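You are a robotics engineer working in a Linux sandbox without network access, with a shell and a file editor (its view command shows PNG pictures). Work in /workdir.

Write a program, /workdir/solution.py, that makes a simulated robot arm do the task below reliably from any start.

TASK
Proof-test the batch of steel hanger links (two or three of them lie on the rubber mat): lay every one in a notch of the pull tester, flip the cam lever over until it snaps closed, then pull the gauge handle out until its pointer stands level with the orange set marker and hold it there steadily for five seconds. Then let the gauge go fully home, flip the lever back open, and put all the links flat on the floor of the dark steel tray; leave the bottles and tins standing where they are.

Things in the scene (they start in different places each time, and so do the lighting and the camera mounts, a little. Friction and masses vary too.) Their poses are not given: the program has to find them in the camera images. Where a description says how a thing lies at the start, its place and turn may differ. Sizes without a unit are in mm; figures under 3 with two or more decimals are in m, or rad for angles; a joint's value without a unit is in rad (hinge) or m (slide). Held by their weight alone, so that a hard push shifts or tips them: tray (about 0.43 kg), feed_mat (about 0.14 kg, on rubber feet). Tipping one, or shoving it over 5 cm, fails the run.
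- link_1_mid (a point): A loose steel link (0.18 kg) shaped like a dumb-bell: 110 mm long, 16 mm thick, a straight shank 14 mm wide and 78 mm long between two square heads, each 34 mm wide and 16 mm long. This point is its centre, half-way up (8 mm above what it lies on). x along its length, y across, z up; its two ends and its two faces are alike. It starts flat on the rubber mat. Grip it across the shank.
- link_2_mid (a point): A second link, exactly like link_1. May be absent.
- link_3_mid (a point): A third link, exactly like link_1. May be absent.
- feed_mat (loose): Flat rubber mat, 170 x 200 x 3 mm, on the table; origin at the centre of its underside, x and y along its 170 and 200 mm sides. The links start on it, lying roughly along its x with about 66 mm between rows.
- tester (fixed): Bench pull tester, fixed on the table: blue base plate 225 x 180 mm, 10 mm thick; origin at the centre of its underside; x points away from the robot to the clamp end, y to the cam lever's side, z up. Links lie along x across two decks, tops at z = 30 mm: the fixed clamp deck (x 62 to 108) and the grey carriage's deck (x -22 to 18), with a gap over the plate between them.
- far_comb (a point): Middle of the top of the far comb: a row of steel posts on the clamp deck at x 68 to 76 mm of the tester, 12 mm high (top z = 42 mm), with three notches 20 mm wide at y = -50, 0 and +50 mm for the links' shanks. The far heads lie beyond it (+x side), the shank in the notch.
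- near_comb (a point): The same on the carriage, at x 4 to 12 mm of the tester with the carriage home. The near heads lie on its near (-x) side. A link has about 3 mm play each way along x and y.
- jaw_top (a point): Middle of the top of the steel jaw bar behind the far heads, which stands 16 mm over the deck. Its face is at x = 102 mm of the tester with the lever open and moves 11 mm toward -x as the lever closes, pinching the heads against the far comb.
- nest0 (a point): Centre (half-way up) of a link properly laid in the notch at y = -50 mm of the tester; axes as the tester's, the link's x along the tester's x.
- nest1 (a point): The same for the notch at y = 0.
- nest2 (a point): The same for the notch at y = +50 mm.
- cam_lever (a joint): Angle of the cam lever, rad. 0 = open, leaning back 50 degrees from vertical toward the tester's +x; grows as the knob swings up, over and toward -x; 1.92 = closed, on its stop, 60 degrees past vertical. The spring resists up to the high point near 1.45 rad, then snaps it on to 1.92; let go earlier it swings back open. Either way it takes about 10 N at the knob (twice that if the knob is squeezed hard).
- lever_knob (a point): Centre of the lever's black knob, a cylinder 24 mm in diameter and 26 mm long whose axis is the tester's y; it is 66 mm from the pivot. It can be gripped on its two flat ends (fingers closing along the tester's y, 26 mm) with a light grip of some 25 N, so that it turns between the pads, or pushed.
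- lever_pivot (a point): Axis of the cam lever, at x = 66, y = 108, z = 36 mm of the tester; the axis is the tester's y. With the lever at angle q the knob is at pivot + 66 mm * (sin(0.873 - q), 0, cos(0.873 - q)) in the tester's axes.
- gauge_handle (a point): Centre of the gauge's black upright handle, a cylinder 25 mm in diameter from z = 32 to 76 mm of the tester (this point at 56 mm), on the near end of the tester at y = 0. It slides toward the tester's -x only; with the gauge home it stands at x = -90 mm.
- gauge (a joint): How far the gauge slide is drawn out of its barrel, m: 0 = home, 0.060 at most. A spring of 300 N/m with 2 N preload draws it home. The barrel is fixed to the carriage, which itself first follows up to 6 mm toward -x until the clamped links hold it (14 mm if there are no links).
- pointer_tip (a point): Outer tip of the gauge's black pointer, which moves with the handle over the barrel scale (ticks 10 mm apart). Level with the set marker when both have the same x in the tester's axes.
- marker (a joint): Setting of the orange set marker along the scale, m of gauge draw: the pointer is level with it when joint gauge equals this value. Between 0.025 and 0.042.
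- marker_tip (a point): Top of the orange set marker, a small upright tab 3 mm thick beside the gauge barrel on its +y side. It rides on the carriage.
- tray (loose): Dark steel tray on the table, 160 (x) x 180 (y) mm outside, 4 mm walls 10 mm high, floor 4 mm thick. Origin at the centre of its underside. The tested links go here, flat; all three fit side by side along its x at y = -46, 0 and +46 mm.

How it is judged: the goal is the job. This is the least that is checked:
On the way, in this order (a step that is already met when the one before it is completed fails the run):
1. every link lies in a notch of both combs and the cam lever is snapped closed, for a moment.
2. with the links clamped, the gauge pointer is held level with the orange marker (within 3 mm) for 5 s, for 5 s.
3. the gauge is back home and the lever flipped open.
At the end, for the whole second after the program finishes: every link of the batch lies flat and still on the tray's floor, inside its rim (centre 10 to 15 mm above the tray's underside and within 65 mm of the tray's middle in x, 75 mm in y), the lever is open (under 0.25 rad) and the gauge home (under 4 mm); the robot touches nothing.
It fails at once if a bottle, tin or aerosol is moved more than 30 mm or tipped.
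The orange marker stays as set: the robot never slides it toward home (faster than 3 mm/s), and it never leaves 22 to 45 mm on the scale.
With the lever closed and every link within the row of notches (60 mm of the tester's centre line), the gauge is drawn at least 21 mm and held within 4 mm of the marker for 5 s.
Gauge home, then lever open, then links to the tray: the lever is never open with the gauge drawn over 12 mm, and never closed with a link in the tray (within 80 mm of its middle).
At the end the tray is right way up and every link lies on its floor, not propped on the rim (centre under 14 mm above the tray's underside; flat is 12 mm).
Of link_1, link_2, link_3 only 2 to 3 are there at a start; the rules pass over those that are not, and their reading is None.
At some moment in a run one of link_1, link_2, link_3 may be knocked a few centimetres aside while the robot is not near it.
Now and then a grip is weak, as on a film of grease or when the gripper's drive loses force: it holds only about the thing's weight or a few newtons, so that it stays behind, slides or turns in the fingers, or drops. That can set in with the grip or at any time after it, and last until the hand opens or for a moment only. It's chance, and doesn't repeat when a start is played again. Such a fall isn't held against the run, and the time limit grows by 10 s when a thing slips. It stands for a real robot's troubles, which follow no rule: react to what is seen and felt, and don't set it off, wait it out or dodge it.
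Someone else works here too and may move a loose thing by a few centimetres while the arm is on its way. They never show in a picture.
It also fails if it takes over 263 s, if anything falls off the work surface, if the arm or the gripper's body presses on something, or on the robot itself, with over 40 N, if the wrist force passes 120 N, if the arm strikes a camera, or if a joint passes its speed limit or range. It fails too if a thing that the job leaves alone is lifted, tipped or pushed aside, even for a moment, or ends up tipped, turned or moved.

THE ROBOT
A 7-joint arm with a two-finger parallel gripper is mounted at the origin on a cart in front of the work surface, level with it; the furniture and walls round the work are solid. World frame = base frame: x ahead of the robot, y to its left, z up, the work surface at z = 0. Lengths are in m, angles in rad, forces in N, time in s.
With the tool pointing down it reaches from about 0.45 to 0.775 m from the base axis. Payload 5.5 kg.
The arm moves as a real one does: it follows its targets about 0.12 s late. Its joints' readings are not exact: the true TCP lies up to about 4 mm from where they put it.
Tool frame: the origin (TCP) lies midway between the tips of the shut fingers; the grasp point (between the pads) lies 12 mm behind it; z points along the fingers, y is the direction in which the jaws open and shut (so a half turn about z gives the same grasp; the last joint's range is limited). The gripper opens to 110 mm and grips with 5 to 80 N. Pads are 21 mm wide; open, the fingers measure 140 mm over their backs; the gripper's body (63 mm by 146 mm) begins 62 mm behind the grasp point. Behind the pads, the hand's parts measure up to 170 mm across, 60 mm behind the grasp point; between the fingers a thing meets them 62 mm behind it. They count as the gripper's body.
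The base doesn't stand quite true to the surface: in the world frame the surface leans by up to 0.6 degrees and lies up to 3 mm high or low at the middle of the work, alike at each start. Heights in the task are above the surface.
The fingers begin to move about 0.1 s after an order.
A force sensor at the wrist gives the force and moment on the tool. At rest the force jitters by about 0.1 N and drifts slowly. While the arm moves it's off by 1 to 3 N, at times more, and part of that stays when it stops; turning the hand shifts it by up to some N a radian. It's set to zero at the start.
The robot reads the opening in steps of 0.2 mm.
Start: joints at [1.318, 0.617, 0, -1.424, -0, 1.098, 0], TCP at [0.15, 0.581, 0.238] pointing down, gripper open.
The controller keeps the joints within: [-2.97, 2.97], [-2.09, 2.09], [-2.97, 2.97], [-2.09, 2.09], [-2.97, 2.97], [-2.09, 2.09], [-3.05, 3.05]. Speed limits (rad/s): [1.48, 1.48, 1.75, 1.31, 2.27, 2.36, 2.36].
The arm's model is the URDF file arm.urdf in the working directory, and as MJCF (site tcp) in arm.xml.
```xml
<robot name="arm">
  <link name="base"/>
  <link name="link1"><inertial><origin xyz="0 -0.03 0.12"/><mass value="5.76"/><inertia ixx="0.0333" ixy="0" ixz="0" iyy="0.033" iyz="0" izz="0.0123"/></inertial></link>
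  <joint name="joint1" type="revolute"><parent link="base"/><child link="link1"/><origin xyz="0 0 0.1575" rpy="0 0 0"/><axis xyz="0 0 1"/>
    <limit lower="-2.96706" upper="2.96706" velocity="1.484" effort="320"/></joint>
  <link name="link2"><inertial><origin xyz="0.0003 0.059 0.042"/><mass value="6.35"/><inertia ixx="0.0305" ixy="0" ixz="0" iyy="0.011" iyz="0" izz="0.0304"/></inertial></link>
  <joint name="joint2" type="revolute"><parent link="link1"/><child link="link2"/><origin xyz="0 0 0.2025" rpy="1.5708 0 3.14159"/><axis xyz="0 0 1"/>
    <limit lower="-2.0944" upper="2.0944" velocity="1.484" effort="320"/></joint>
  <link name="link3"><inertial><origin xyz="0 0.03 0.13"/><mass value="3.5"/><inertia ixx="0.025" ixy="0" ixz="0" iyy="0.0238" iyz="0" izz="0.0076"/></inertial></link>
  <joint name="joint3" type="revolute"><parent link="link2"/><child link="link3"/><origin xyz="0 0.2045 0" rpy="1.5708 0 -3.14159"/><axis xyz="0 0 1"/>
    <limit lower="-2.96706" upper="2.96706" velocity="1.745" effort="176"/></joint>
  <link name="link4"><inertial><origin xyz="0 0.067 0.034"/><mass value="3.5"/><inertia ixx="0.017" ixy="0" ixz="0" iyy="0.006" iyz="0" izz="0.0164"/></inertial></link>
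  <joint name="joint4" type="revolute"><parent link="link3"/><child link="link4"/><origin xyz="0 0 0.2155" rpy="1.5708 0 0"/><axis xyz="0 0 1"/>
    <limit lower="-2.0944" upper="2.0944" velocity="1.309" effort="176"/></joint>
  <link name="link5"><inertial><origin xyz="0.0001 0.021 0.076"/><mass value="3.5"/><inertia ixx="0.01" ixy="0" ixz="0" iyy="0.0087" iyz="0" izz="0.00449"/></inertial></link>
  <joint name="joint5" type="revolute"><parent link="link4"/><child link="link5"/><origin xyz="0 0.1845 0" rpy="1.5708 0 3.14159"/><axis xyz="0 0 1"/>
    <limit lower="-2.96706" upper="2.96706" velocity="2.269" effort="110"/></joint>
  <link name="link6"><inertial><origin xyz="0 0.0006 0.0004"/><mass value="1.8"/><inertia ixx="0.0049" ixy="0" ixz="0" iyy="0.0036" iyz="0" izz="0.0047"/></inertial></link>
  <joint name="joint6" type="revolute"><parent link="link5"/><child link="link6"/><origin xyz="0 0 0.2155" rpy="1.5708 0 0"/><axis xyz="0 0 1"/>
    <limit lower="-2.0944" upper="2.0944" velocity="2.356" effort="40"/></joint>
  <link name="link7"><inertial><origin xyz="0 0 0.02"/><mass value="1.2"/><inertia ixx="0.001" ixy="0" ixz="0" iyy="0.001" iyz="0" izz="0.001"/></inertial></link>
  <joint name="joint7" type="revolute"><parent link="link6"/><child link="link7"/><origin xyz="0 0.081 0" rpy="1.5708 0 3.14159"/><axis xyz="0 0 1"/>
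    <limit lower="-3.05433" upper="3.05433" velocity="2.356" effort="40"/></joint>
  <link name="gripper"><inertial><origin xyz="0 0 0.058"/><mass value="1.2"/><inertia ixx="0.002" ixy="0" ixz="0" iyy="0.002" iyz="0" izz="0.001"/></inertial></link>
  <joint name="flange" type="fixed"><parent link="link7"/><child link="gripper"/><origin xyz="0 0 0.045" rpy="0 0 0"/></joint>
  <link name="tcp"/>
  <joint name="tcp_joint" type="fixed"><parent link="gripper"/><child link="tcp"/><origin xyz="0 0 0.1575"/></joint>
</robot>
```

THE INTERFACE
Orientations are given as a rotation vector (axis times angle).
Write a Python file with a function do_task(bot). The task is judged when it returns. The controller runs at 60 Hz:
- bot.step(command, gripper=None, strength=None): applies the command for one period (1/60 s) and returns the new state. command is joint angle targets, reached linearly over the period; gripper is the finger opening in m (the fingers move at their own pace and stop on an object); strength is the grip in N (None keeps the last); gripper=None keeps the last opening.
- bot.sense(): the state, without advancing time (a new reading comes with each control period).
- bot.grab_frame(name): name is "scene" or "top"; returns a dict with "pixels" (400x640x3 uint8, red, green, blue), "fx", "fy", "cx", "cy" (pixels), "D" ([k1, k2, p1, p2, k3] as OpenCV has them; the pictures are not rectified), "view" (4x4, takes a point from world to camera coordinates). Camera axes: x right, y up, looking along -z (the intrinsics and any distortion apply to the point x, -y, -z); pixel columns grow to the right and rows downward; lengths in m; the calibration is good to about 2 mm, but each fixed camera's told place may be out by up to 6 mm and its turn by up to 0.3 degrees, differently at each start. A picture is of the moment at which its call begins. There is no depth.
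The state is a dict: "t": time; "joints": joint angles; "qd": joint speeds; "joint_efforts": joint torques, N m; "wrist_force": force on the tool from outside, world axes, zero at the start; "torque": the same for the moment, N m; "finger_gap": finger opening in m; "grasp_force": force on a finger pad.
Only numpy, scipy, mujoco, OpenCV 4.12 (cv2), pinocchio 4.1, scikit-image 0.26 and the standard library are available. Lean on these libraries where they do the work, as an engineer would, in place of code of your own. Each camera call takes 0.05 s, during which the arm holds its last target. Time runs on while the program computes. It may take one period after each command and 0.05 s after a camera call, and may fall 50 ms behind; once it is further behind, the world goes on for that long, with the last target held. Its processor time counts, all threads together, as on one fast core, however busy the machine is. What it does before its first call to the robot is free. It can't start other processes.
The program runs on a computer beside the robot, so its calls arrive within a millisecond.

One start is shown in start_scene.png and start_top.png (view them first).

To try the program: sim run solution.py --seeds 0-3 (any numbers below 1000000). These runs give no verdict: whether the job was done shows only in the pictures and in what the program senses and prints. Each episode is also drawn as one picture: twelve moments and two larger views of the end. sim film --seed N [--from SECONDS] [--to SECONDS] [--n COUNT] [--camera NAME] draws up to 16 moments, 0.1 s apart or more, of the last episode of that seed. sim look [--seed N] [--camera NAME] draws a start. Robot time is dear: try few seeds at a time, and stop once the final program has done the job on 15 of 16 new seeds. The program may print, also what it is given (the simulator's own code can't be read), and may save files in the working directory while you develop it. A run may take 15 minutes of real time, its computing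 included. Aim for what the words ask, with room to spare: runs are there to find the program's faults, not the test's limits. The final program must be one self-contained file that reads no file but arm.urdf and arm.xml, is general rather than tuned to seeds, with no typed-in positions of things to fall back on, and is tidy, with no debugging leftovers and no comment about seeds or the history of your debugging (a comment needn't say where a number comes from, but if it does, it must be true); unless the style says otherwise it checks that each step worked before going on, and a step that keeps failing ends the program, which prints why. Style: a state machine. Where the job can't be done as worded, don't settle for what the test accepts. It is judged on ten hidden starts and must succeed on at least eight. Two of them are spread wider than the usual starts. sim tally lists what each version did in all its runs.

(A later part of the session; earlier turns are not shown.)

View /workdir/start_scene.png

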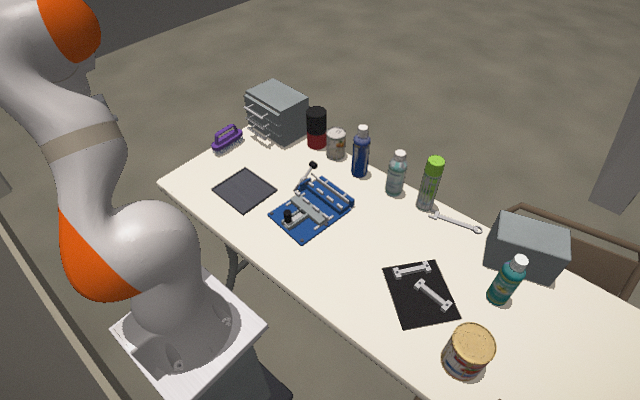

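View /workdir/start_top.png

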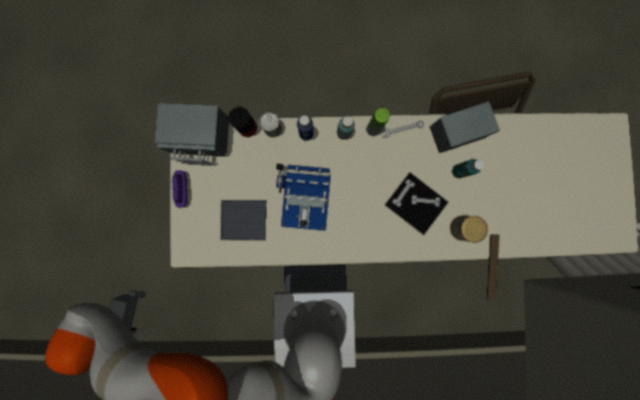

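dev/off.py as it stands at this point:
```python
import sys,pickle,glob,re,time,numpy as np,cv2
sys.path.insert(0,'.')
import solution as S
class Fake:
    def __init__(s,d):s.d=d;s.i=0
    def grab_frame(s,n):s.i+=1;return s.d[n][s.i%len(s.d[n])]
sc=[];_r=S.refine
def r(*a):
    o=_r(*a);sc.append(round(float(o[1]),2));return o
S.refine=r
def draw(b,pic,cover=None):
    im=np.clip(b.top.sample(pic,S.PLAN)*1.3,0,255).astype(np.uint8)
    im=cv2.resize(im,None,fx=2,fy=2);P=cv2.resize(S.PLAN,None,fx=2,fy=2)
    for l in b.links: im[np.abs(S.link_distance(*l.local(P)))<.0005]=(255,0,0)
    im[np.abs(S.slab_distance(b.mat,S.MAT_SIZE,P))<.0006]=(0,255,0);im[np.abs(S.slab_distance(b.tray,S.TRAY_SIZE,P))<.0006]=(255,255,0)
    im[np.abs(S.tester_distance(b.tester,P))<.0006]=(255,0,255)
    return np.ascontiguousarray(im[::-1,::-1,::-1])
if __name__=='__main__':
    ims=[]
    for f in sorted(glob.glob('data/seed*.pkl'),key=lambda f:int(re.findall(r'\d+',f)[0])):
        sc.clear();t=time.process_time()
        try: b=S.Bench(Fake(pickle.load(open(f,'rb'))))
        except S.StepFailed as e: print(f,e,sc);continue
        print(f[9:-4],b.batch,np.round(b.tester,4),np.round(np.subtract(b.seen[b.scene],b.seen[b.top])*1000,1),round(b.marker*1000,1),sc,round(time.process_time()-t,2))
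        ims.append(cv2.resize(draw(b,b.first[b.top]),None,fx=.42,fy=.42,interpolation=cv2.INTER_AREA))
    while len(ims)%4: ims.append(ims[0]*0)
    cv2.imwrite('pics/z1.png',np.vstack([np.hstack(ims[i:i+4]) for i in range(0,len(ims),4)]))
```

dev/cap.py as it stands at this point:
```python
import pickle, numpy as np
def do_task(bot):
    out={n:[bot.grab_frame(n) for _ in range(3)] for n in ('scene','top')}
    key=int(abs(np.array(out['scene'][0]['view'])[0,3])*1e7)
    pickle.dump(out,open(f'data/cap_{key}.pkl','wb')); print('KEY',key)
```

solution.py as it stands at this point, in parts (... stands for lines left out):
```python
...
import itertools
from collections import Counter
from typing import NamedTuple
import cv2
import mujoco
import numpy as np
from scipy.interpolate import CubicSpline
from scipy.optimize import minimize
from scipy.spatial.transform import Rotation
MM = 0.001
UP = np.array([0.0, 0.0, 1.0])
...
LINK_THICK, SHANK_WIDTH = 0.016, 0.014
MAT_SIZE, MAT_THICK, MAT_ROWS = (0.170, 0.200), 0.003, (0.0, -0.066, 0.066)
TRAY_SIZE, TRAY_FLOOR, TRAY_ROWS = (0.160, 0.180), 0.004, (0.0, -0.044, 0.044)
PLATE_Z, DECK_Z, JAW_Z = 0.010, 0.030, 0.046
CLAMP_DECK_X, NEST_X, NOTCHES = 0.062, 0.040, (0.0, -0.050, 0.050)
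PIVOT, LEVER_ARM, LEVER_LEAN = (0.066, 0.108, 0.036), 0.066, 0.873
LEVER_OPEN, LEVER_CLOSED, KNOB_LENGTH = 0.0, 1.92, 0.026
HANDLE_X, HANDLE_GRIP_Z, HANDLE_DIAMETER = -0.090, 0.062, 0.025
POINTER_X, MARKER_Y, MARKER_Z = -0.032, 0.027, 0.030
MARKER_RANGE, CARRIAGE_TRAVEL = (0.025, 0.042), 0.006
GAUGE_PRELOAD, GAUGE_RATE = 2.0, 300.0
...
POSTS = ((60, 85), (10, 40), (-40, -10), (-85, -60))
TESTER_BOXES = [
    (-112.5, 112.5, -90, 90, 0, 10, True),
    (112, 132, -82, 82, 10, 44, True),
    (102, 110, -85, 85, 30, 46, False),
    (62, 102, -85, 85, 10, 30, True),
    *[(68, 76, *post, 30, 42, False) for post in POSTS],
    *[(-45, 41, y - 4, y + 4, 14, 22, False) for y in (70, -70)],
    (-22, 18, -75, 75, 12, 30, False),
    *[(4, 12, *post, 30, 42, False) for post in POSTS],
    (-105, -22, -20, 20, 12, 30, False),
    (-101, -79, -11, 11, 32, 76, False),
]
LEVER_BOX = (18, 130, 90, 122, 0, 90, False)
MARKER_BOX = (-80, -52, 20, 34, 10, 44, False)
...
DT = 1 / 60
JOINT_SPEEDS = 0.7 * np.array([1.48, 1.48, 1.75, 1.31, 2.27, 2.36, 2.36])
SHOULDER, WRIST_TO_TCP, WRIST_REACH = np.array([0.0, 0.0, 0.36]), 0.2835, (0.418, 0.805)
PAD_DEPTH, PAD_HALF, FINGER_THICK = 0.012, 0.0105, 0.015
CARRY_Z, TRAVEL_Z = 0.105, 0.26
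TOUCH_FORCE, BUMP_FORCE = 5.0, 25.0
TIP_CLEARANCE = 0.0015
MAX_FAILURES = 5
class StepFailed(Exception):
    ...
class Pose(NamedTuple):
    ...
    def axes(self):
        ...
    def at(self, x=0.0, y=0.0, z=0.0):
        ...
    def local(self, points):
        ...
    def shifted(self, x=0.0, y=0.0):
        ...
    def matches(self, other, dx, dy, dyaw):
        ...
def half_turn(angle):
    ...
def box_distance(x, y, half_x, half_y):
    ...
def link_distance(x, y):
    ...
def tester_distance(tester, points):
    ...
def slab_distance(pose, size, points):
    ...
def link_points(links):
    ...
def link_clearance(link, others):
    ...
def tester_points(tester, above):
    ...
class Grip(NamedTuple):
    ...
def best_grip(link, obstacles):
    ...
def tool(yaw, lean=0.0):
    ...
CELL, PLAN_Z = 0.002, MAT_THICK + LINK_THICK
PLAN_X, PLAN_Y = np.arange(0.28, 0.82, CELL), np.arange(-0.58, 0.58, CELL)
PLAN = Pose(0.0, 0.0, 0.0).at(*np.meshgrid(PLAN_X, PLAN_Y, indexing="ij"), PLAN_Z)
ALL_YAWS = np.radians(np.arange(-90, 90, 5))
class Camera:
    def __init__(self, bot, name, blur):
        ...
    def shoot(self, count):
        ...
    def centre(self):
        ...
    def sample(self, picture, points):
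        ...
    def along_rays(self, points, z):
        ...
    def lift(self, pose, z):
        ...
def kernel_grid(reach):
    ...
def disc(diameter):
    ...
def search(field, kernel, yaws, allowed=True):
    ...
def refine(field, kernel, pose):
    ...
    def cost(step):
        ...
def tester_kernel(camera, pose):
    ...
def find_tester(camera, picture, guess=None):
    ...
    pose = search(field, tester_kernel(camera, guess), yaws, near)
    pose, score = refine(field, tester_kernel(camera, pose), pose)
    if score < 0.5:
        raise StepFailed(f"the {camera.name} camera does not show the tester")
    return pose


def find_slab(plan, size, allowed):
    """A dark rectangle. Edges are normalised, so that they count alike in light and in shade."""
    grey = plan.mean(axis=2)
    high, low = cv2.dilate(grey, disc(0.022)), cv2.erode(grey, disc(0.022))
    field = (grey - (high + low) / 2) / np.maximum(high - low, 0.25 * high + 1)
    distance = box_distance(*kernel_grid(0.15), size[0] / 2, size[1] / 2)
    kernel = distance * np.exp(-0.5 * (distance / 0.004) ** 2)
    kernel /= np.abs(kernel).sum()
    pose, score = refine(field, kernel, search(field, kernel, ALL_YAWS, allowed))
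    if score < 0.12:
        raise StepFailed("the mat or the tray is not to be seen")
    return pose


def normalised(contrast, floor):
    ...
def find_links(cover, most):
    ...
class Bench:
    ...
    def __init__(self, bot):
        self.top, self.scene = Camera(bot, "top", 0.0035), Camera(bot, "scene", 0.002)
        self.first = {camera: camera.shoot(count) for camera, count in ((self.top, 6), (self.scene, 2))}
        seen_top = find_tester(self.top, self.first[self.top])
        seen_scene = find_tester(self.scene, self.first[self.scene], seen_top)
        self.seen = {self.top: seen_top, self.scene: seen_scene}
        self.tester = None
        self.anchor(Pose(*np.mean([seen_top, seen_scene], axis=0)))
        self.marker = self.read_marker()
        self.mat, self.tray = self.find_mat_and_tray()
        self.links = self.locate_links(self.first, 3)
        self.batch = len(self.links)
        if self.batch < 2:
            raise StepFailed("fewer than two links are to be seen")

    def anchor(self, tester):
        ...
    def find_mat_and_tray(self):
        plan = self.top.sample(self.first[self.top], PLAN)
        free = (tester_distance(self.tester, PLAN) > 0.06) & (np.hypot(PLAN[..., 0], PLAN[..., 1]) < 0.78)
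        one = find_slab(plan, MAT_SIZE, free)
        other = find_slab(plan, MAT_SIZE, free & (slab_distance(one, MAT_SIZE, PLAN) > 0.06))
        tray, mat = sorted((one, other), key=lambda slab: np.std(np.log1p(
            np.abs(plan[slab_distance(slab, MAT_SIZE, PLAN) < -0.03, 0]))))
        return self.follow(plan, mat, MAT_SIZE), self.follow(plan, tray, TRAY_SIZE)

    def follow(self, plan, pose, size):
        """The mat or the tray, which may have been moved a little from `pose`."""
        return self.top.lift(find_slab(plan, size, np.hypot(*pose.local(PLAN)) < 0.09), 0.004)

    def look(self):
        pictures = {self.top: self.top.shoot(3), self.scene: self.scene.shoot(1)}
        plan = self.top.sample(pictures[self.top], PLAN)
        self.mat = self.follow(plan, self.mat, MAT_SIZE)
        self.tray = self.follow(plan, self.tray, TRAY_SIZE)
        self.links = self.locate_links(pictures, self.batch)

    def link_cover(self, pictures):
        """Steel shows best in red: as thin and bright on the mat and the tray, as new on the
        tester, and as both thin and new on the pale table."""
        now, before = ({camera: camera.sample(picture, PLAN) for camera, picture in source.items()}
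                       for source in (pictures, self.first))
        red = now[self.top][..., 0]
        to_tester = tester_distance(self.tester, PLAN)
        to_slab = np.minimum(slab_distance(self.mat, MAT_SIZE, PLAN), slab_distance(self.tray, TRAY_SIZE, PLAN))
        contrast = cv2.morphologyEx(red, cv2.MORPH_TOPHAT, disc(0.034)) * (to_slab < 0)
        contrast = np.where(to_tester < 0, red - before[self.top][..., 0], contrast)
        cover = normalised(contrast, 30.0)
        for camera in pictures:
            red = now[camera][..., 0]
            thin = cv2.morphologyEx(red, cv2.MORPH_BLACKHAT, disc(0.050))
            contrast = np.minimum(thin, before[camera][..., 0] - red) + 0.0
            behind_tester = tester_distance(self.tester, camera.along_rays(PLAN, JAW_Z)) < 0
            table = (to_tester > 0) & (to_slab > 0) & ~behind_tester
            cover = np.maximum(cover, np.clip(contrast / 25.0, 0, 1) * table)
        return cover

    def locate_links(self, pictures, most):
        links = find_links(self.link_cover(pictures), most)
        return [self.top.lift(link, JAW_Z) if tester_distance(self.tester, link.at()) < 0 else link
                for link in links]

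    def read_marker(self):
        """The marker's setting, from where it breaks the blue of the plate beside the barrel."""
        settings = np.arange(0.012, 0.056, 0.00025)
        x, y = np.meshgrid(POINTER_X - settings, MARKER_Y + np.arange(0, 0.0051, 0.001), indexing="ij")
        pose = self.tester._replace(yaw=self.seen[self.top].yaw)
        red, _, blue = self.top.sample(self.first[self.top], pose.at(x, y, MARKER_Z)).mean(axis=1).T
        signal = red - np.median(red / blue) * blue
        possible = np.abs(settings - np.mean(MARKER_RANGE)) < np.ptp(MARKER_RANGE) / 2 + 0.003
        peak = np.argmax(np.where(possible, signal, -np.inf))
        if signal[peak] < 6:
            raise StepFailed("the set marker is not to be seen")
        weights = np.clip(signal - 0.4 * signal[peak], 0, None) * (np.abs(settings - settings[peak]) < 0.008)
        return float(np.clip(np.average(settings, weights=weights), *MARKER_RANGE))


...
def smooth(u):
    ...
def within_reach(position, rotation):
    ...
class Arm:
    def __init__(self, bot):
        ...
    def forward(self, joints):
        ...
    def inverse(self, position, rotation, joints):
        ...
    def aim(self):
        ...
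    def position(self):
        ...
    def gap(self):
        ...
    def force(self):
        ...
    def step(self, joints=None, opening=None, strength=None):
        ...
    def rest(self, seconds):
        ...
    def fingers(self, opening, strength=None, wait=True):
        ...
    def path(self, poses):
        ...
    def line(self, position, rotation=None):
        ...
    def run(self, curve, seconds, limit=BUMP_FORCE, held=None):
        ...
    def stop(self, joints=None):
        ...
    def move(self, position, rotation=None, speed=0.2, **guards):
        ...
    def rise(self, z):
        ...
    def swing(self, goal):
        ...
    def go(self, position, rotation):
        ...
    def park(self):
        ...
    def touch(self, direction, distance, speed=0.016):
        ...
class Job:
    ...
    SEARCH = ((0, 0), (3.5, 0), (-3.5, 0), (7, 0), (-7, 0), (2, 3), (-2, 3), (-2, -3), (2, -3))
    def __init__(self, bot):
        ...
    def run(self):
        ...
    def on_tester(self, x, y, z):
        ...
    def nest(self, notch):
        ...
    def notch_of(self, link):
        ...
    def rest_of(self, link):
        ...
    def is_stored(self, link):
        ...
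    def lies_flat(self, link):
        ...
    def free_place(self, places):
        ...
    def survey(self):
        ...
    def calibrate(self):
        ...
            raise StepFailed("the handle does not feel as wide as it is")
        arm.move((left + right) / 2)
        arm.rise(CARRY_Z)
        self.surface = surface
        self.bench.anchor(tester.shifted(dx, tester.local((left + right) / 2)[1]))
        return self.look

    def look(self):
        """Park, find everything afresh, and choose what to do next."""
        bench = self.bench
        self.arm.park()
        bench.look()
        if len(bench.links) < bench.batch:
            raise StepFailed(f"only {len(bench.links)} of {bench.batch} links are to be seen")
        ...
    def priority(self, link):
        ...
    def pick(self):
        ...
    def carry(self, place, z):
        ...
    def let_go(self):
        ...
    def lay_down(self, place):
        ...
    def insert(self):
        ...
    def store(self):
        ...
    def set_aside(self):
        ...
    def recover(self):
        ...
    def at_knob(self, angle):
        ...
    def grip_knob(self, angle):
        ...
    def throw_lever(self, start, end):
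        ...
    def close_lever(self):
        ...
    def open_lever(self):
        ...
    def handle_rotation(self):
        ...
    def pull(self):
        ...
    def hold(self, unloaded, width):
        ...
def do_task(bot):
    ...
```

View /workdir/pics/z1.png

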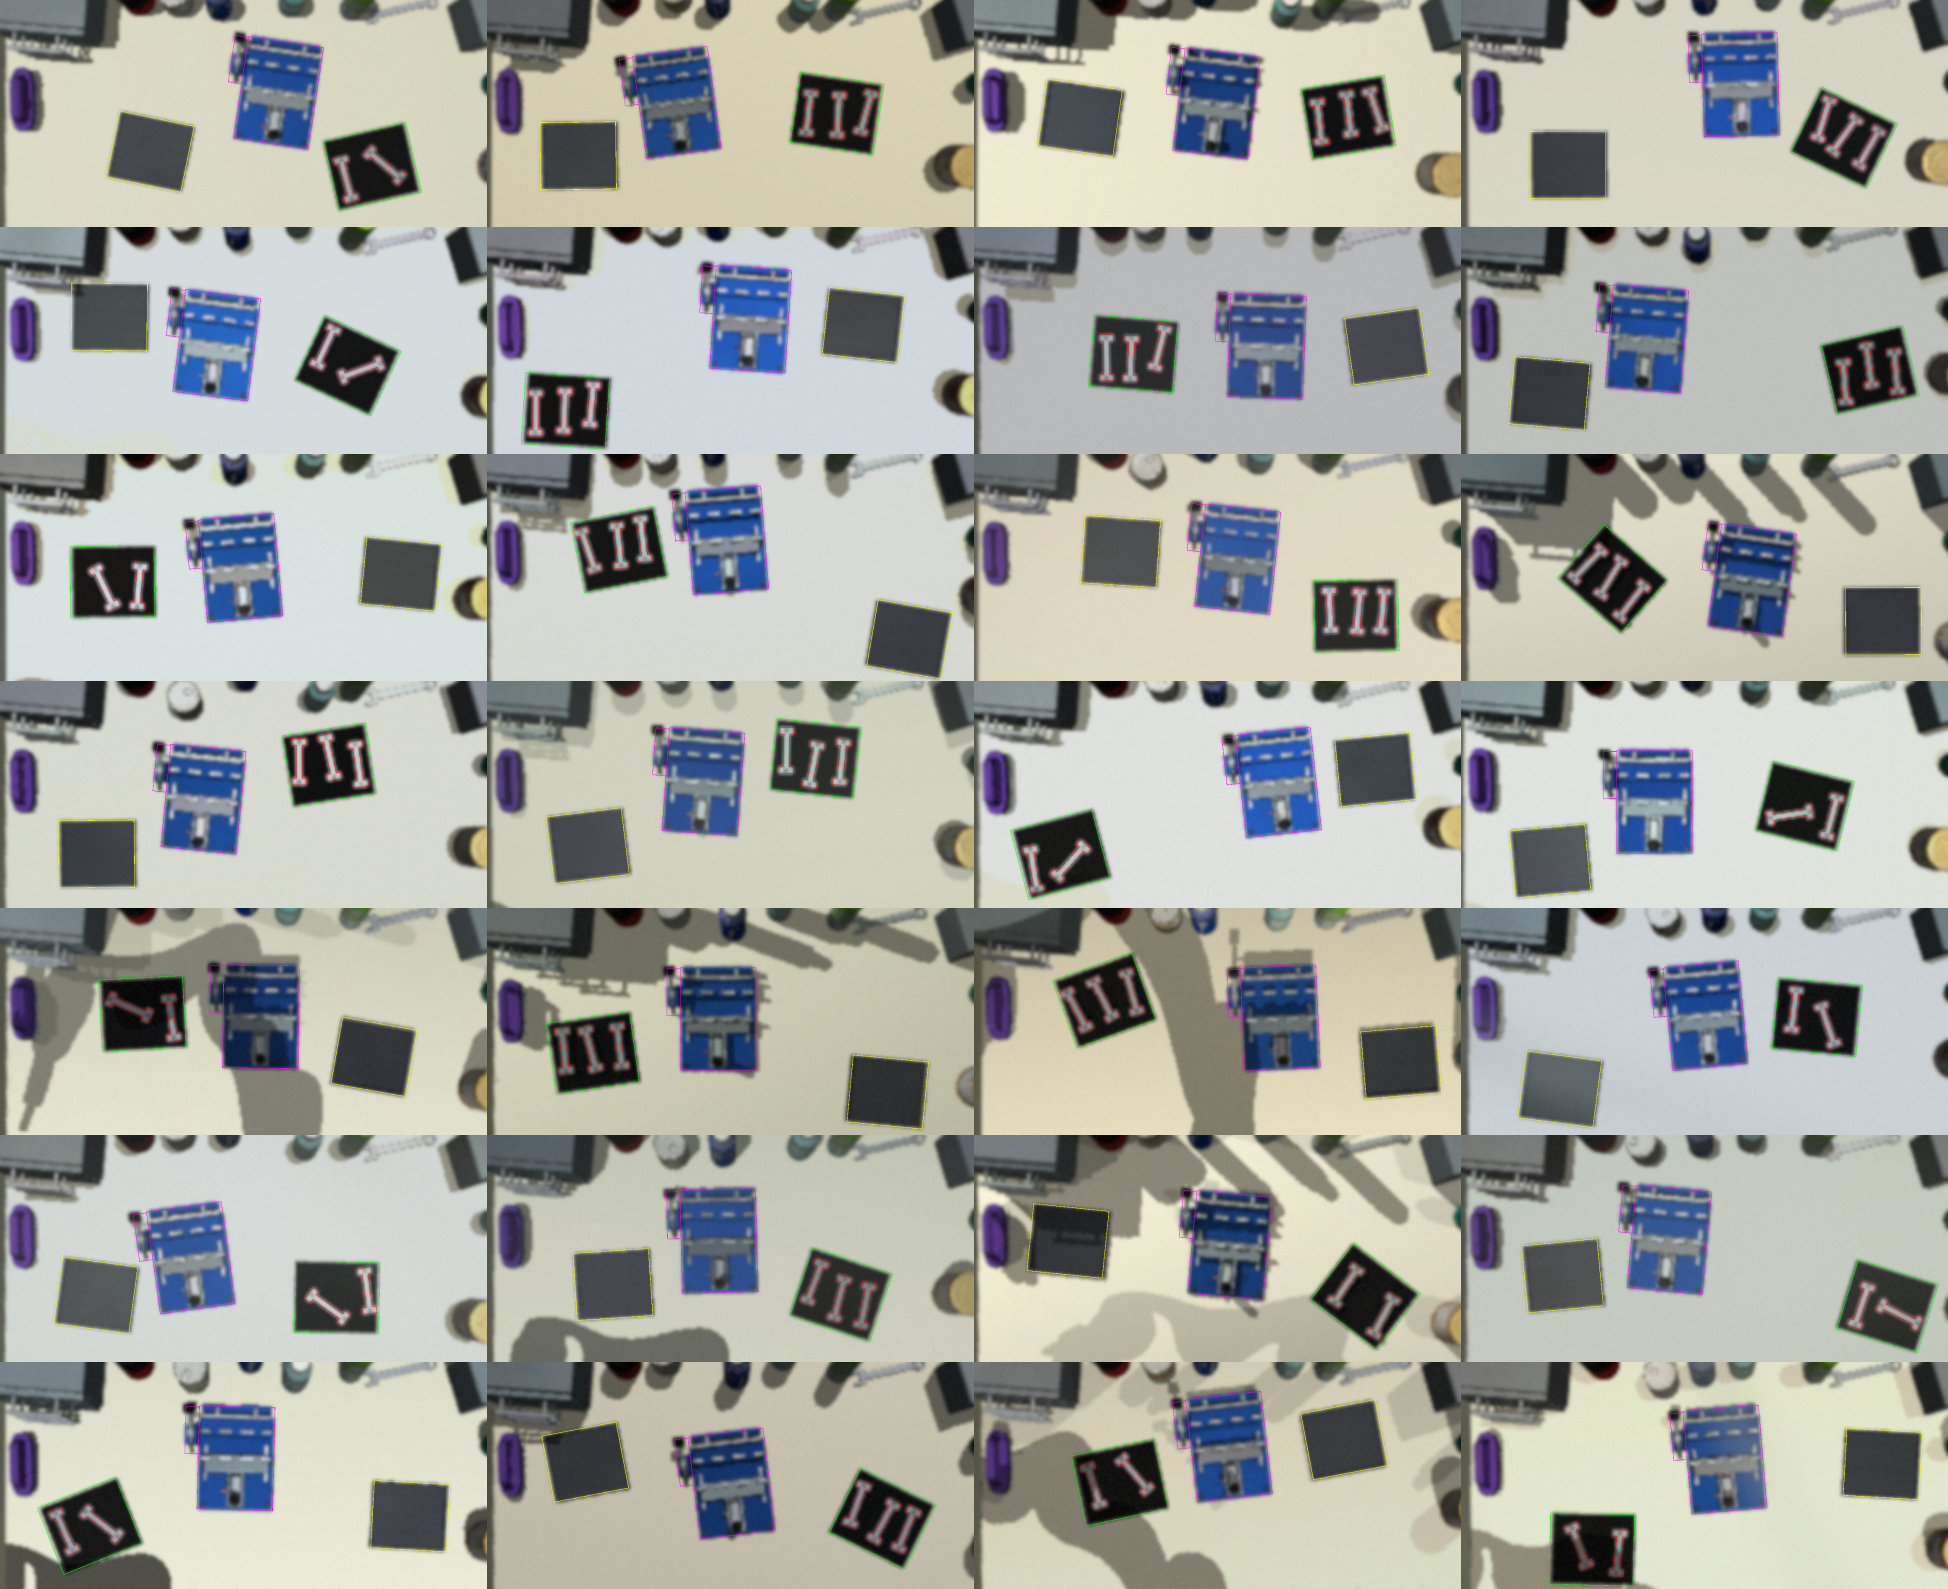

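```bash
cd /workdir; python - <<'E'
s=open('solution.py').read()
a=s.index("        one = find_slab(plan, MAT_SIZE, free)");b=s.index("    def look(self):\n        pictures")
s=s[:a]+'''        mat = find_slab(plan, MAT_SIZE, ALL_YAWS, free)
        tray = find_slab(plan, TRAY_SIZE, ALL_YAWS, free & (slab_distance(mat, MAT_SIZE, PLAN) > 0.06))
        return self.top.lift(mat, MAT_THICK), self.top.lift(tray, TRAY_FLOOR)

    def follow(self, plan, pose, size):
        """The mat or the tray, which may have been moved a little from `pose`."""
        yaws, near = pose.yaw + np.radians(np.arange(-30, 31, 5)), np.hypot(*pose.local(PLAN)) < 0.1
        found = self.top.lift(find_slab(plan, size, yaws, near), TRAY_FLOOR)
        return found._replace(yaw=half_turn(found.yaw))

'''+s[b:]
s=s.replace("def find_slab(plan, size, allowed):","def find_slab(plan, size, yaws, allowed):").replace("search(field, kernel, ALL_YAWS, allowed)","search(field, kernel, yaws, allowed)")
s=s.replace('''        self.links = self.locate_links(self.first, 3)
''','''        on_mat = slab_distance(self.mat, MAT_SIZE, PLAN) < 0.01
        self.links = find_links(self.link_cover(self.first) * on_mat, 3)
''').replace('''        self.links = self.locate_links(pictures, self.batch)
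''','''        self.links = [self.top.lift(link, JAW_Z) if tester_distance(self.tester, link.at()) < 0 else link
                      for link in find_links(self.link_cover(pictures), self.batch)]
''')
a=s.index("    def locate_links");b=s.index("    def read_marker");s=s[:a]+s[b:]
s=s.replace(" - red) + 0.0"," - red)").replace("np.clip(contrast / 25.0, 0, 1) * table)\n        return cover","np.clip(contrast / 25.0, 0, 1) * table)\n        return cover")
open('solution.py','w').write(s)
E
cat > dev/wrap.py <<'E'

# ---- dev wrapper
import pickle, functools
np.set_printoptions(suppress=True,precision=1,linewidth=200)
LOG={'steps':[],'pics':[],'ev':[],'looks':[]};TAG=['']
class Proxy:
    def __init__(s,b):s.b=b
    def sense(s):return s.b.sense()
    def step(s,*a):
        st=s.b.step(*a);LOG['steps'].append((TAG[0],st['t'],st['joints'],st['wrist_force'],st['finger_gap'],st['grasp_force']));return st
    def grab_frame(s,n):
        f=s.b.grab_frame(n);LOG['pics'].append((TAG[0],s.b.sense()['t'],n,f));return f
def _w(n):
    f=getattr(Job,n)
    @functools.wraps(f)
    def g(s,*a):
        TAG[0]=n;t=s.bot.sense()['t'];k=len(LOG['steps']);s.touches=[]
        try: return f(s,*a)
        finally:
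            F=np.array([r[3] for r in LOG['steps'][k:]]+[s.arm.force]);x=''
            if n=='look':
                b=s.bench;LOG['looks'].append((s.bot.sense()['t'],b.mat,b.tray,list(b.links)))
                for l in b.links:
                    nm,fr=min((('T',b.tester),('M',b.mat),('Y',b.tray)),key=lambda k:np.hypot(*k[1].local(l.at())))
                    x+=f" {nm}{np.r_[np.array(fr.local(l.at()))*1000,np.degrees(half_turn(l.yaw-fr.yaw))]}"
                x+=f' sc{SC[-len(b.links):]}'
            if n=='calibrate': x=f"shift {[c.shift[:2]*1000 for c in s.bench.seen]} z {(s.surface or 0)*1000:.1f} {np.round(s.bench.tester,3).tolist()}"
            if n in('insert','pull'): x=' '.join('None' if c is None else str(np.r_[s.bench.tester.local(c),c[2]-s.surface]*1000) for c in TC)
            if n in('pick','store','set_aside'): x=' '.join('None' if c is None else '%.1f'%((c[2]-s.surface)*1000) for c in TC)+f' {s.grip and np.array(s.grip)*1000}'
            TC.clear()
            print(f"  {t:5.1f} {n} F{np.linalg.norm(F,axis=1).max():.0f} {x}")
    setattr(Job,n,g)
TC=[];SC=[];_t=Arm.touch;_r=refine
def _touch(s,*a,**k):
    c=_t(s,*a,**k);TC.append(c);return c
Arm.touch=_touch
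def refine(*a):
    o=_r(*a);SC.append(round(float(o[1]),2));return o
for n in 'survey calibrate look pick insert store set_aside recover close_lever open_lever pull'.split(): _w(n)
_h=Job.hold
def _hold(s,*a):
    _h(s,*a);TAG[0]='hold';s.bot.grab_frame('scene');s.bot.grab_frame('scene');s.bot.grab_frame('top');LOG['hold']=(s.arm.position,TC[-1]);TAG[0]='pull'
Job.hold=_hold
def do_task(bot):
    j=Job(Proxy(bot))
    try: j.run()
    finally:
        b=j.bench;LOG['info']=dict(tester=tuple(b.tester),seen={c.name:tuple(p) for c,p in b.seen.items()},marker=b.marker,surface=j.surface)
        LOG['looks']=[(t,tuple(m),tuple(y),[tuple(l) for l in ls]) for t,m,y,ls in LOG['looks']]
        key=int(abs(np.array(LOG['pics'][0][3]['view'])[0,3])*1e7);pickle.dump(LOG,open(f'data/cap_{key}.pkl','wb'));print('KEY',key)
E
cat > dev/go.sh <<'E'
#!/bin/bash
cd /workdir; cat solution.py dev/wrap.py $2 > dev/trial.py; sim run dev/trial.py --seeds $1 --film > /tmp/o; cat /tmp/o
awk '/^seed/{s=$2; sub(":","",s)} /KEY/{print "mv data/cap_"$2".pkl data/run"s".pkl"}' /tmp/o | sh
E
chmod +x dev/go.sh; python dev/off.py | cut -c1-12 | tr '\n' '|'; dev/go.sh 0
```

```text
0 2 [ 0.5881|1 3 [0.5649 |2 3 [ 0.5626|3 3 [ 0.6078|4 2 [ 0.5276|5 3 [ 0.5891|6 3 [ 0.5244|7 3 [ 0.5423|8 2 [0.5376 |9 3 [0.6035 |10 3 [ 0.558|11 3 [ 0.508|12 3 [ 0.527|13 3 [ 0.568|103 2 [ 0.56|105 2 [0.521|106 2 [ 0.55|110 3 [ 5.44|111 3 [ 0.54|115 2 [ 0.55|116 2 [0.516|121 3 [0.556|123 2 [ 0.54|125 2 [ 0.55|128 2 [ 0.57|129 3 [ 0.51|132 2 [ 0.60|134 2 [ 0.57|seed 0: ran (121.01 s, 5.92 s of it while the program computed)
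  peaks (forces smoothed over 0.04 s; joint_speed as a share of its limit): {'wrist_N': 46.04, 'joint_speed': 0.69}; upsets: ['link_1 knocked at 48.4 s']
  printed:
    2 links, marker at 42.0 mm
        0.0 survey F0 
        1.4 calibrate F46 shift [array([-7.3,  0.4]), array([-4.5,  0.1])] z 0.2 [0.582, -0.082, -0.15]
       15.2 look F11  M[-14.3  68.    2. ] M[ -2.5 -29.1  36.8] sc[0.92, 0.91]
       18.5 pick F34 3.4 [18.  0. 50.]
       25.7 insert F31 [39.9 -0.  31.5]
       31.4 look F9  M[ -2.4 -28.9  37. ] T[41.  -0.6  0.3] sc[0.91, 0.85]
       34.6 pick F42 2.6 [18.  0. 50.]
       42.0 insert F31 [ 39.9 -50.   31.3]
       47.6 look F12  T[ 36.9 -51.6   0.4] T[41.1 -0.7  0.3] sc[0.85, 0.85]
       51.4 close_lever F23 
       59.6 look F13  T[39.7 -0.4 -0.4] T[ 39.4 -51.3   0.2] sc[0.81, 0.81]
    Held 42.0 mm (14.2 N) for 6 s
       62.6 pull F17 [-88.7  -8.2  53.2]
       80.4 open_lever F21 
       87.7 look F15  T[38.1 -0.1 -1.6] T[ 38.2 -51.2  -0.3] sc[0.81, 0.79]
       90.5 pick F11 None [10.1  0.  40. ]
       96.6 store F55 7.2 None
      102.6 look F10  Y[-1.8  2.3  0.9] T[ 38.1 -51.2  -0.3] sc[0.9, 0.8]
      104.9 pick F13 None [15.5  0.  50. ]
      111.2 store F68 7.3 None
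      117.1 look F11  Y[-1.6  2.5  0.7] Y[ -1.6 -41.9   0. ] sc[0.9, 0.9]
    All 2 links are tested and lie in the tray.
    KEY 85450
seed 0 drawn, picture: /workdir/pics/film_30_0.png
1 run
```

View /workdir/pics/film_30_0.png

```bash
cd /workdir; cat > dev/p2.py <<'E'
import sys,pickle,numpy as np,cv2
sys.path.insert(0,'.');import solution as S
np.set_printoptions(suppress=True,precision=1,linewidth=200)
class B:
    def sense(s):return {'joints':np.zeros(7)}
A=S.Arm(B())
def cam(L,n):
    c=S.Camera(None,n,0);c.frame=[p[3] for p in L['pics'] if p[2]==n][0];return c
def pic(L,n,tag): return np.mean([p[3]['pixels'] for p in L['pics'] if p[2]==n and p[0]==tag],0,dtype=np.float32)
if __name__=='__main__':
    L=pickle.load(open(f'data/run{sys.argv[1]}.pkl','rb'));T=S.Pose(*L['info']['tester'])
    for r in [r for r in L['steps'] if r[0]=='pull'][200:560:6]:
        print(round(r[1],1),np.round(T.local(A.forward(r[2])[0])[0]*1000,1),T.axes@r[3],round(r[4]*1000,1),round(r[5]))
    c=cam(L,'scene');p=S.Pose(*L['info']['seen']['scene']);x,y=np.meshgrid(np.arange(.05,-.17,-.00025),np.arange(.09,-.06,-.00025),indexing='ij')
    cv2.imwrite('pics/z1.png',np.clip(np.hstack([c.sample(pic(L,'scene',t),p.at(x,y,.03)) for t in('survey','hold')])[...,::-1]*1.3,0,255).astype(np.uint8))
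E
python dev/p2.py 0
```

View /workdir/pics/z1.png

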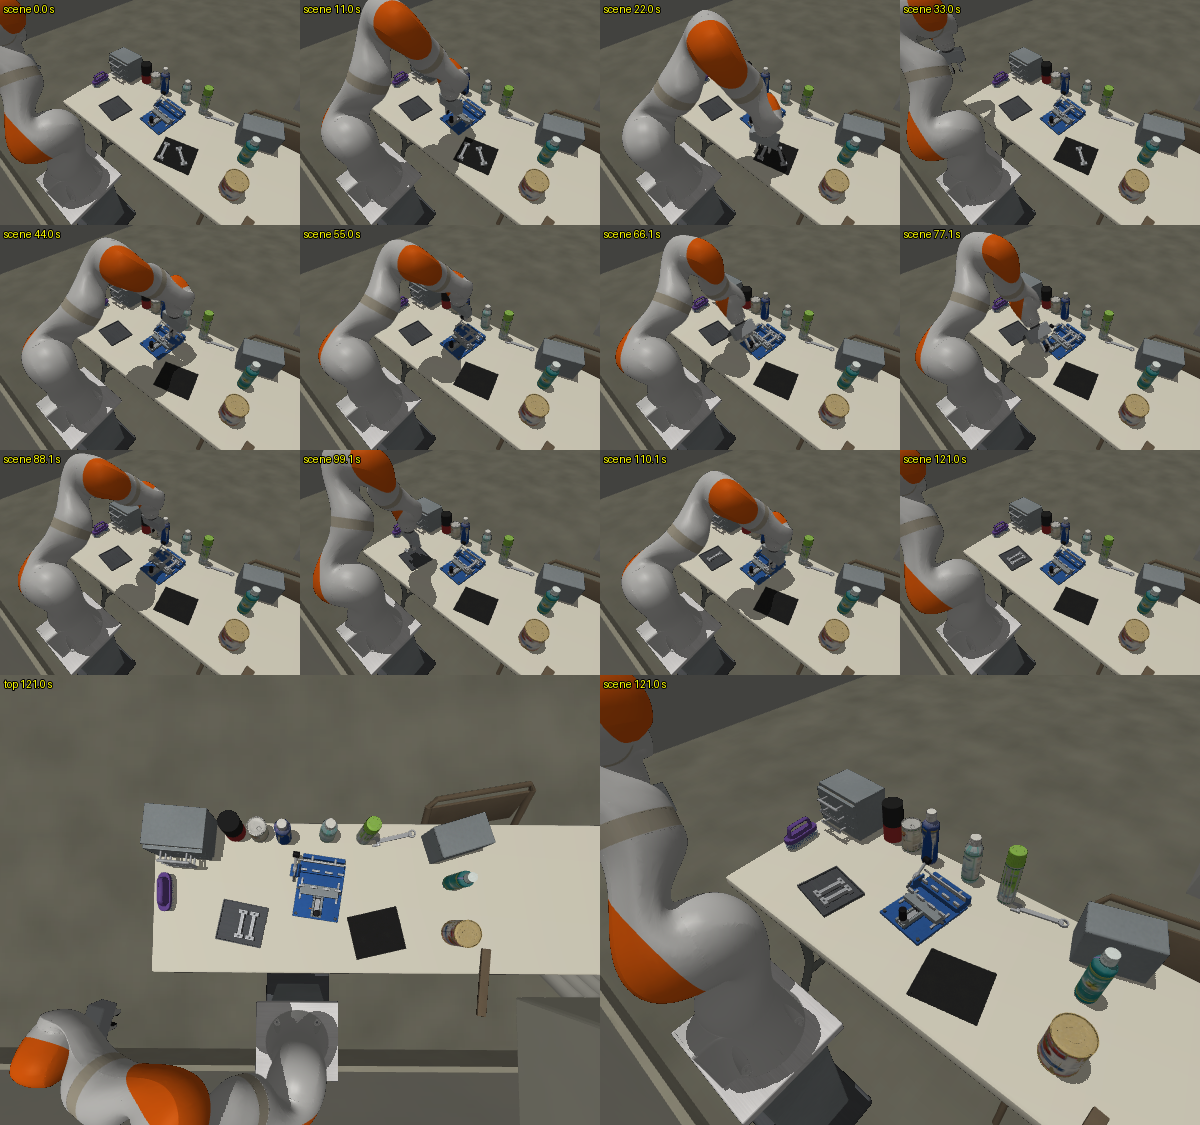

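```text
66.0 -92.0 [-0.5 -1.5 -2.6] 31.7 0
66.0 -92.0 [ 0.2 -1.6 -3.2] 24.4 60
66.2 -92.0 [ 0.1 -1.5 -2.9] 24.4 60
66.2 -92.0 [ 0.1 -1.8 -2.7] 24.4 60
66.3 -92.0 [ 0.2 -1.6 -3.2] 24.4 60
66.5 -92.0 [-0.1 -1.6 -3. ] 24.4 60
66.5 -92.0 [-0.9 -1.2 -2.7] 24.4 60
66.7 -91.6 [-1.2 -1.3 -2.7] 24.4 60
66.8 -91.1 [-1.  -1.4 -2.6] 24.4 60
66.8 -90.6 [-1.2 -1.  -3.1] 24.4 60
67.0 -90.1 [-1.1 -0.9 -2.5] 24.4 60
67.0 -89.6 [-0.8 -0.9 -2.8] 24.4 60
67.2 -89.2 [-1.5 -0.7 -2.7] 24.4 60
67.2 -88.8 [-4.2 -0.2 -1.1] 24.4 60
67.3 -89.1 [-0.6 -0.3 -2.3] 24.4 60
67.5 -89.9 [ 0.3 -0.4 -2.8] 24.4 60
67.5 -90.2 [ 0.7 -0.6 -2.7] 24.4 60
67.7 -90.2 [ 0.8 -0.5 -2.8] 24.4 60
67.8 -90.5 [ 0.7 -0.6 -2.5] 24.4 60
67.8 -91.0 [ 1.  -0.3 -2.7] 24.4 60
68.0 -92.0 [ 0.9 -1.  -2.8] 24.4 60
68.0 -93.4 [ 0.8 -0.9 -3.8] 24.4 60
68.2 -95.3 [ 1.2 -1.7 -3.5] 24.4 60
68.2 -97.5 [ 1.8 -2.2 -4.1] 24.4 60
68.3 -100.0 [ 2.9 -2.2 -4.7] 24.4 60
68.5 -102.7 [ 3.8 -2.6 -4.3] 24.4 60
68.5 -105.3 [ 5.  -3.7 -4.5] 24.4 60
68.7 -108.0 [ 5.7 -3.6 -4.6] 24.4 60
68.8 -110.6 [ 6.5 -3.3 -4.8] 24.4 60
68.8 -113.3 [ 7.  -3.3 -5.3] 24.4 60
69.0 -116.0 [ 7.4 -4.7 -5.1] 24.4 60
69.0 -118.6 [ 8.5 -4.6 -5.5] 24.4 60
69.2 -121.3 [ 9.8 -5.3 -5.7] 24.4 60
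69.2 -124.0 [ 9.5 -5.4 -6.4] 24.4 60
69.3 -126.6 [10.2 -6.2 -6.2] 24.4 60
69.5 -129.1 [12.2 -6.2 -6.3] 24.4 60
69.5 -131.3 [12.4 -6.8 -6.5] 24.4 60
69.7 -133.1 [13.1 -7.2 -6.3] 24.4 60
69.8 -134.4 [13.3 -7.6 -6.8] 24.4 60
69.8 -135.3 [13.4 -7.1 -6.5] 24.4 60
70.0 -135.8 [13.8 -7.  -5.9] 24.4 60
70.0 -136.0 [13.9 -7.1 -5.9] 24.4 60
70.2 -136.1 [13.7 -7.3 -6.2] 24.4 60
70.2 -136.1 [13.8 -7.4 -6. ] 24.4 60
70.3 -136.1 [13.7 -7.2 -6.3] 24.4 60
70.5 -136.1 [13.8 -7.2 -5.9] 24.4 60
70.5 -136.1 [13.9 -7.2 -6. ] 24.4 60
70.7 -136.1 [13.6 -7.3 -5.9] 24.4 60
70.8 -136.1 [13.9 -7.4 -6. ] 24.4 60
70.8 -136.1 [13.8 -7.3 -6.2] 24.4 60
71.0 -136.1 [13.7 -7.3 -5.9] 24.4 60
71.0 -136.1 [13.7 -7.4 -6.1] 24.4 60
71.2 -136.1 [14.2 -7.1 -6.1] 24.4 60
71.2 -136.1 [13.9 -7.  -6. ] 24.4 60
71.3 -136.1 [13.8 -7.3 -5.7] 24.4 60
71.5 -136.1 [13.8 -7.  -6. ] 24.4 60
71.5 -136.1 [13.7 -7.1 -6.2] 24.4 60
71.7 -136.1 [13.9 -7.2 -6.2] 24.4 60
71.8 -136.1 [13.9 -7.1 -6.1] 24.4 60
71.8 -136.1 [13.9 -7.  -6. ] 24.4 60
```

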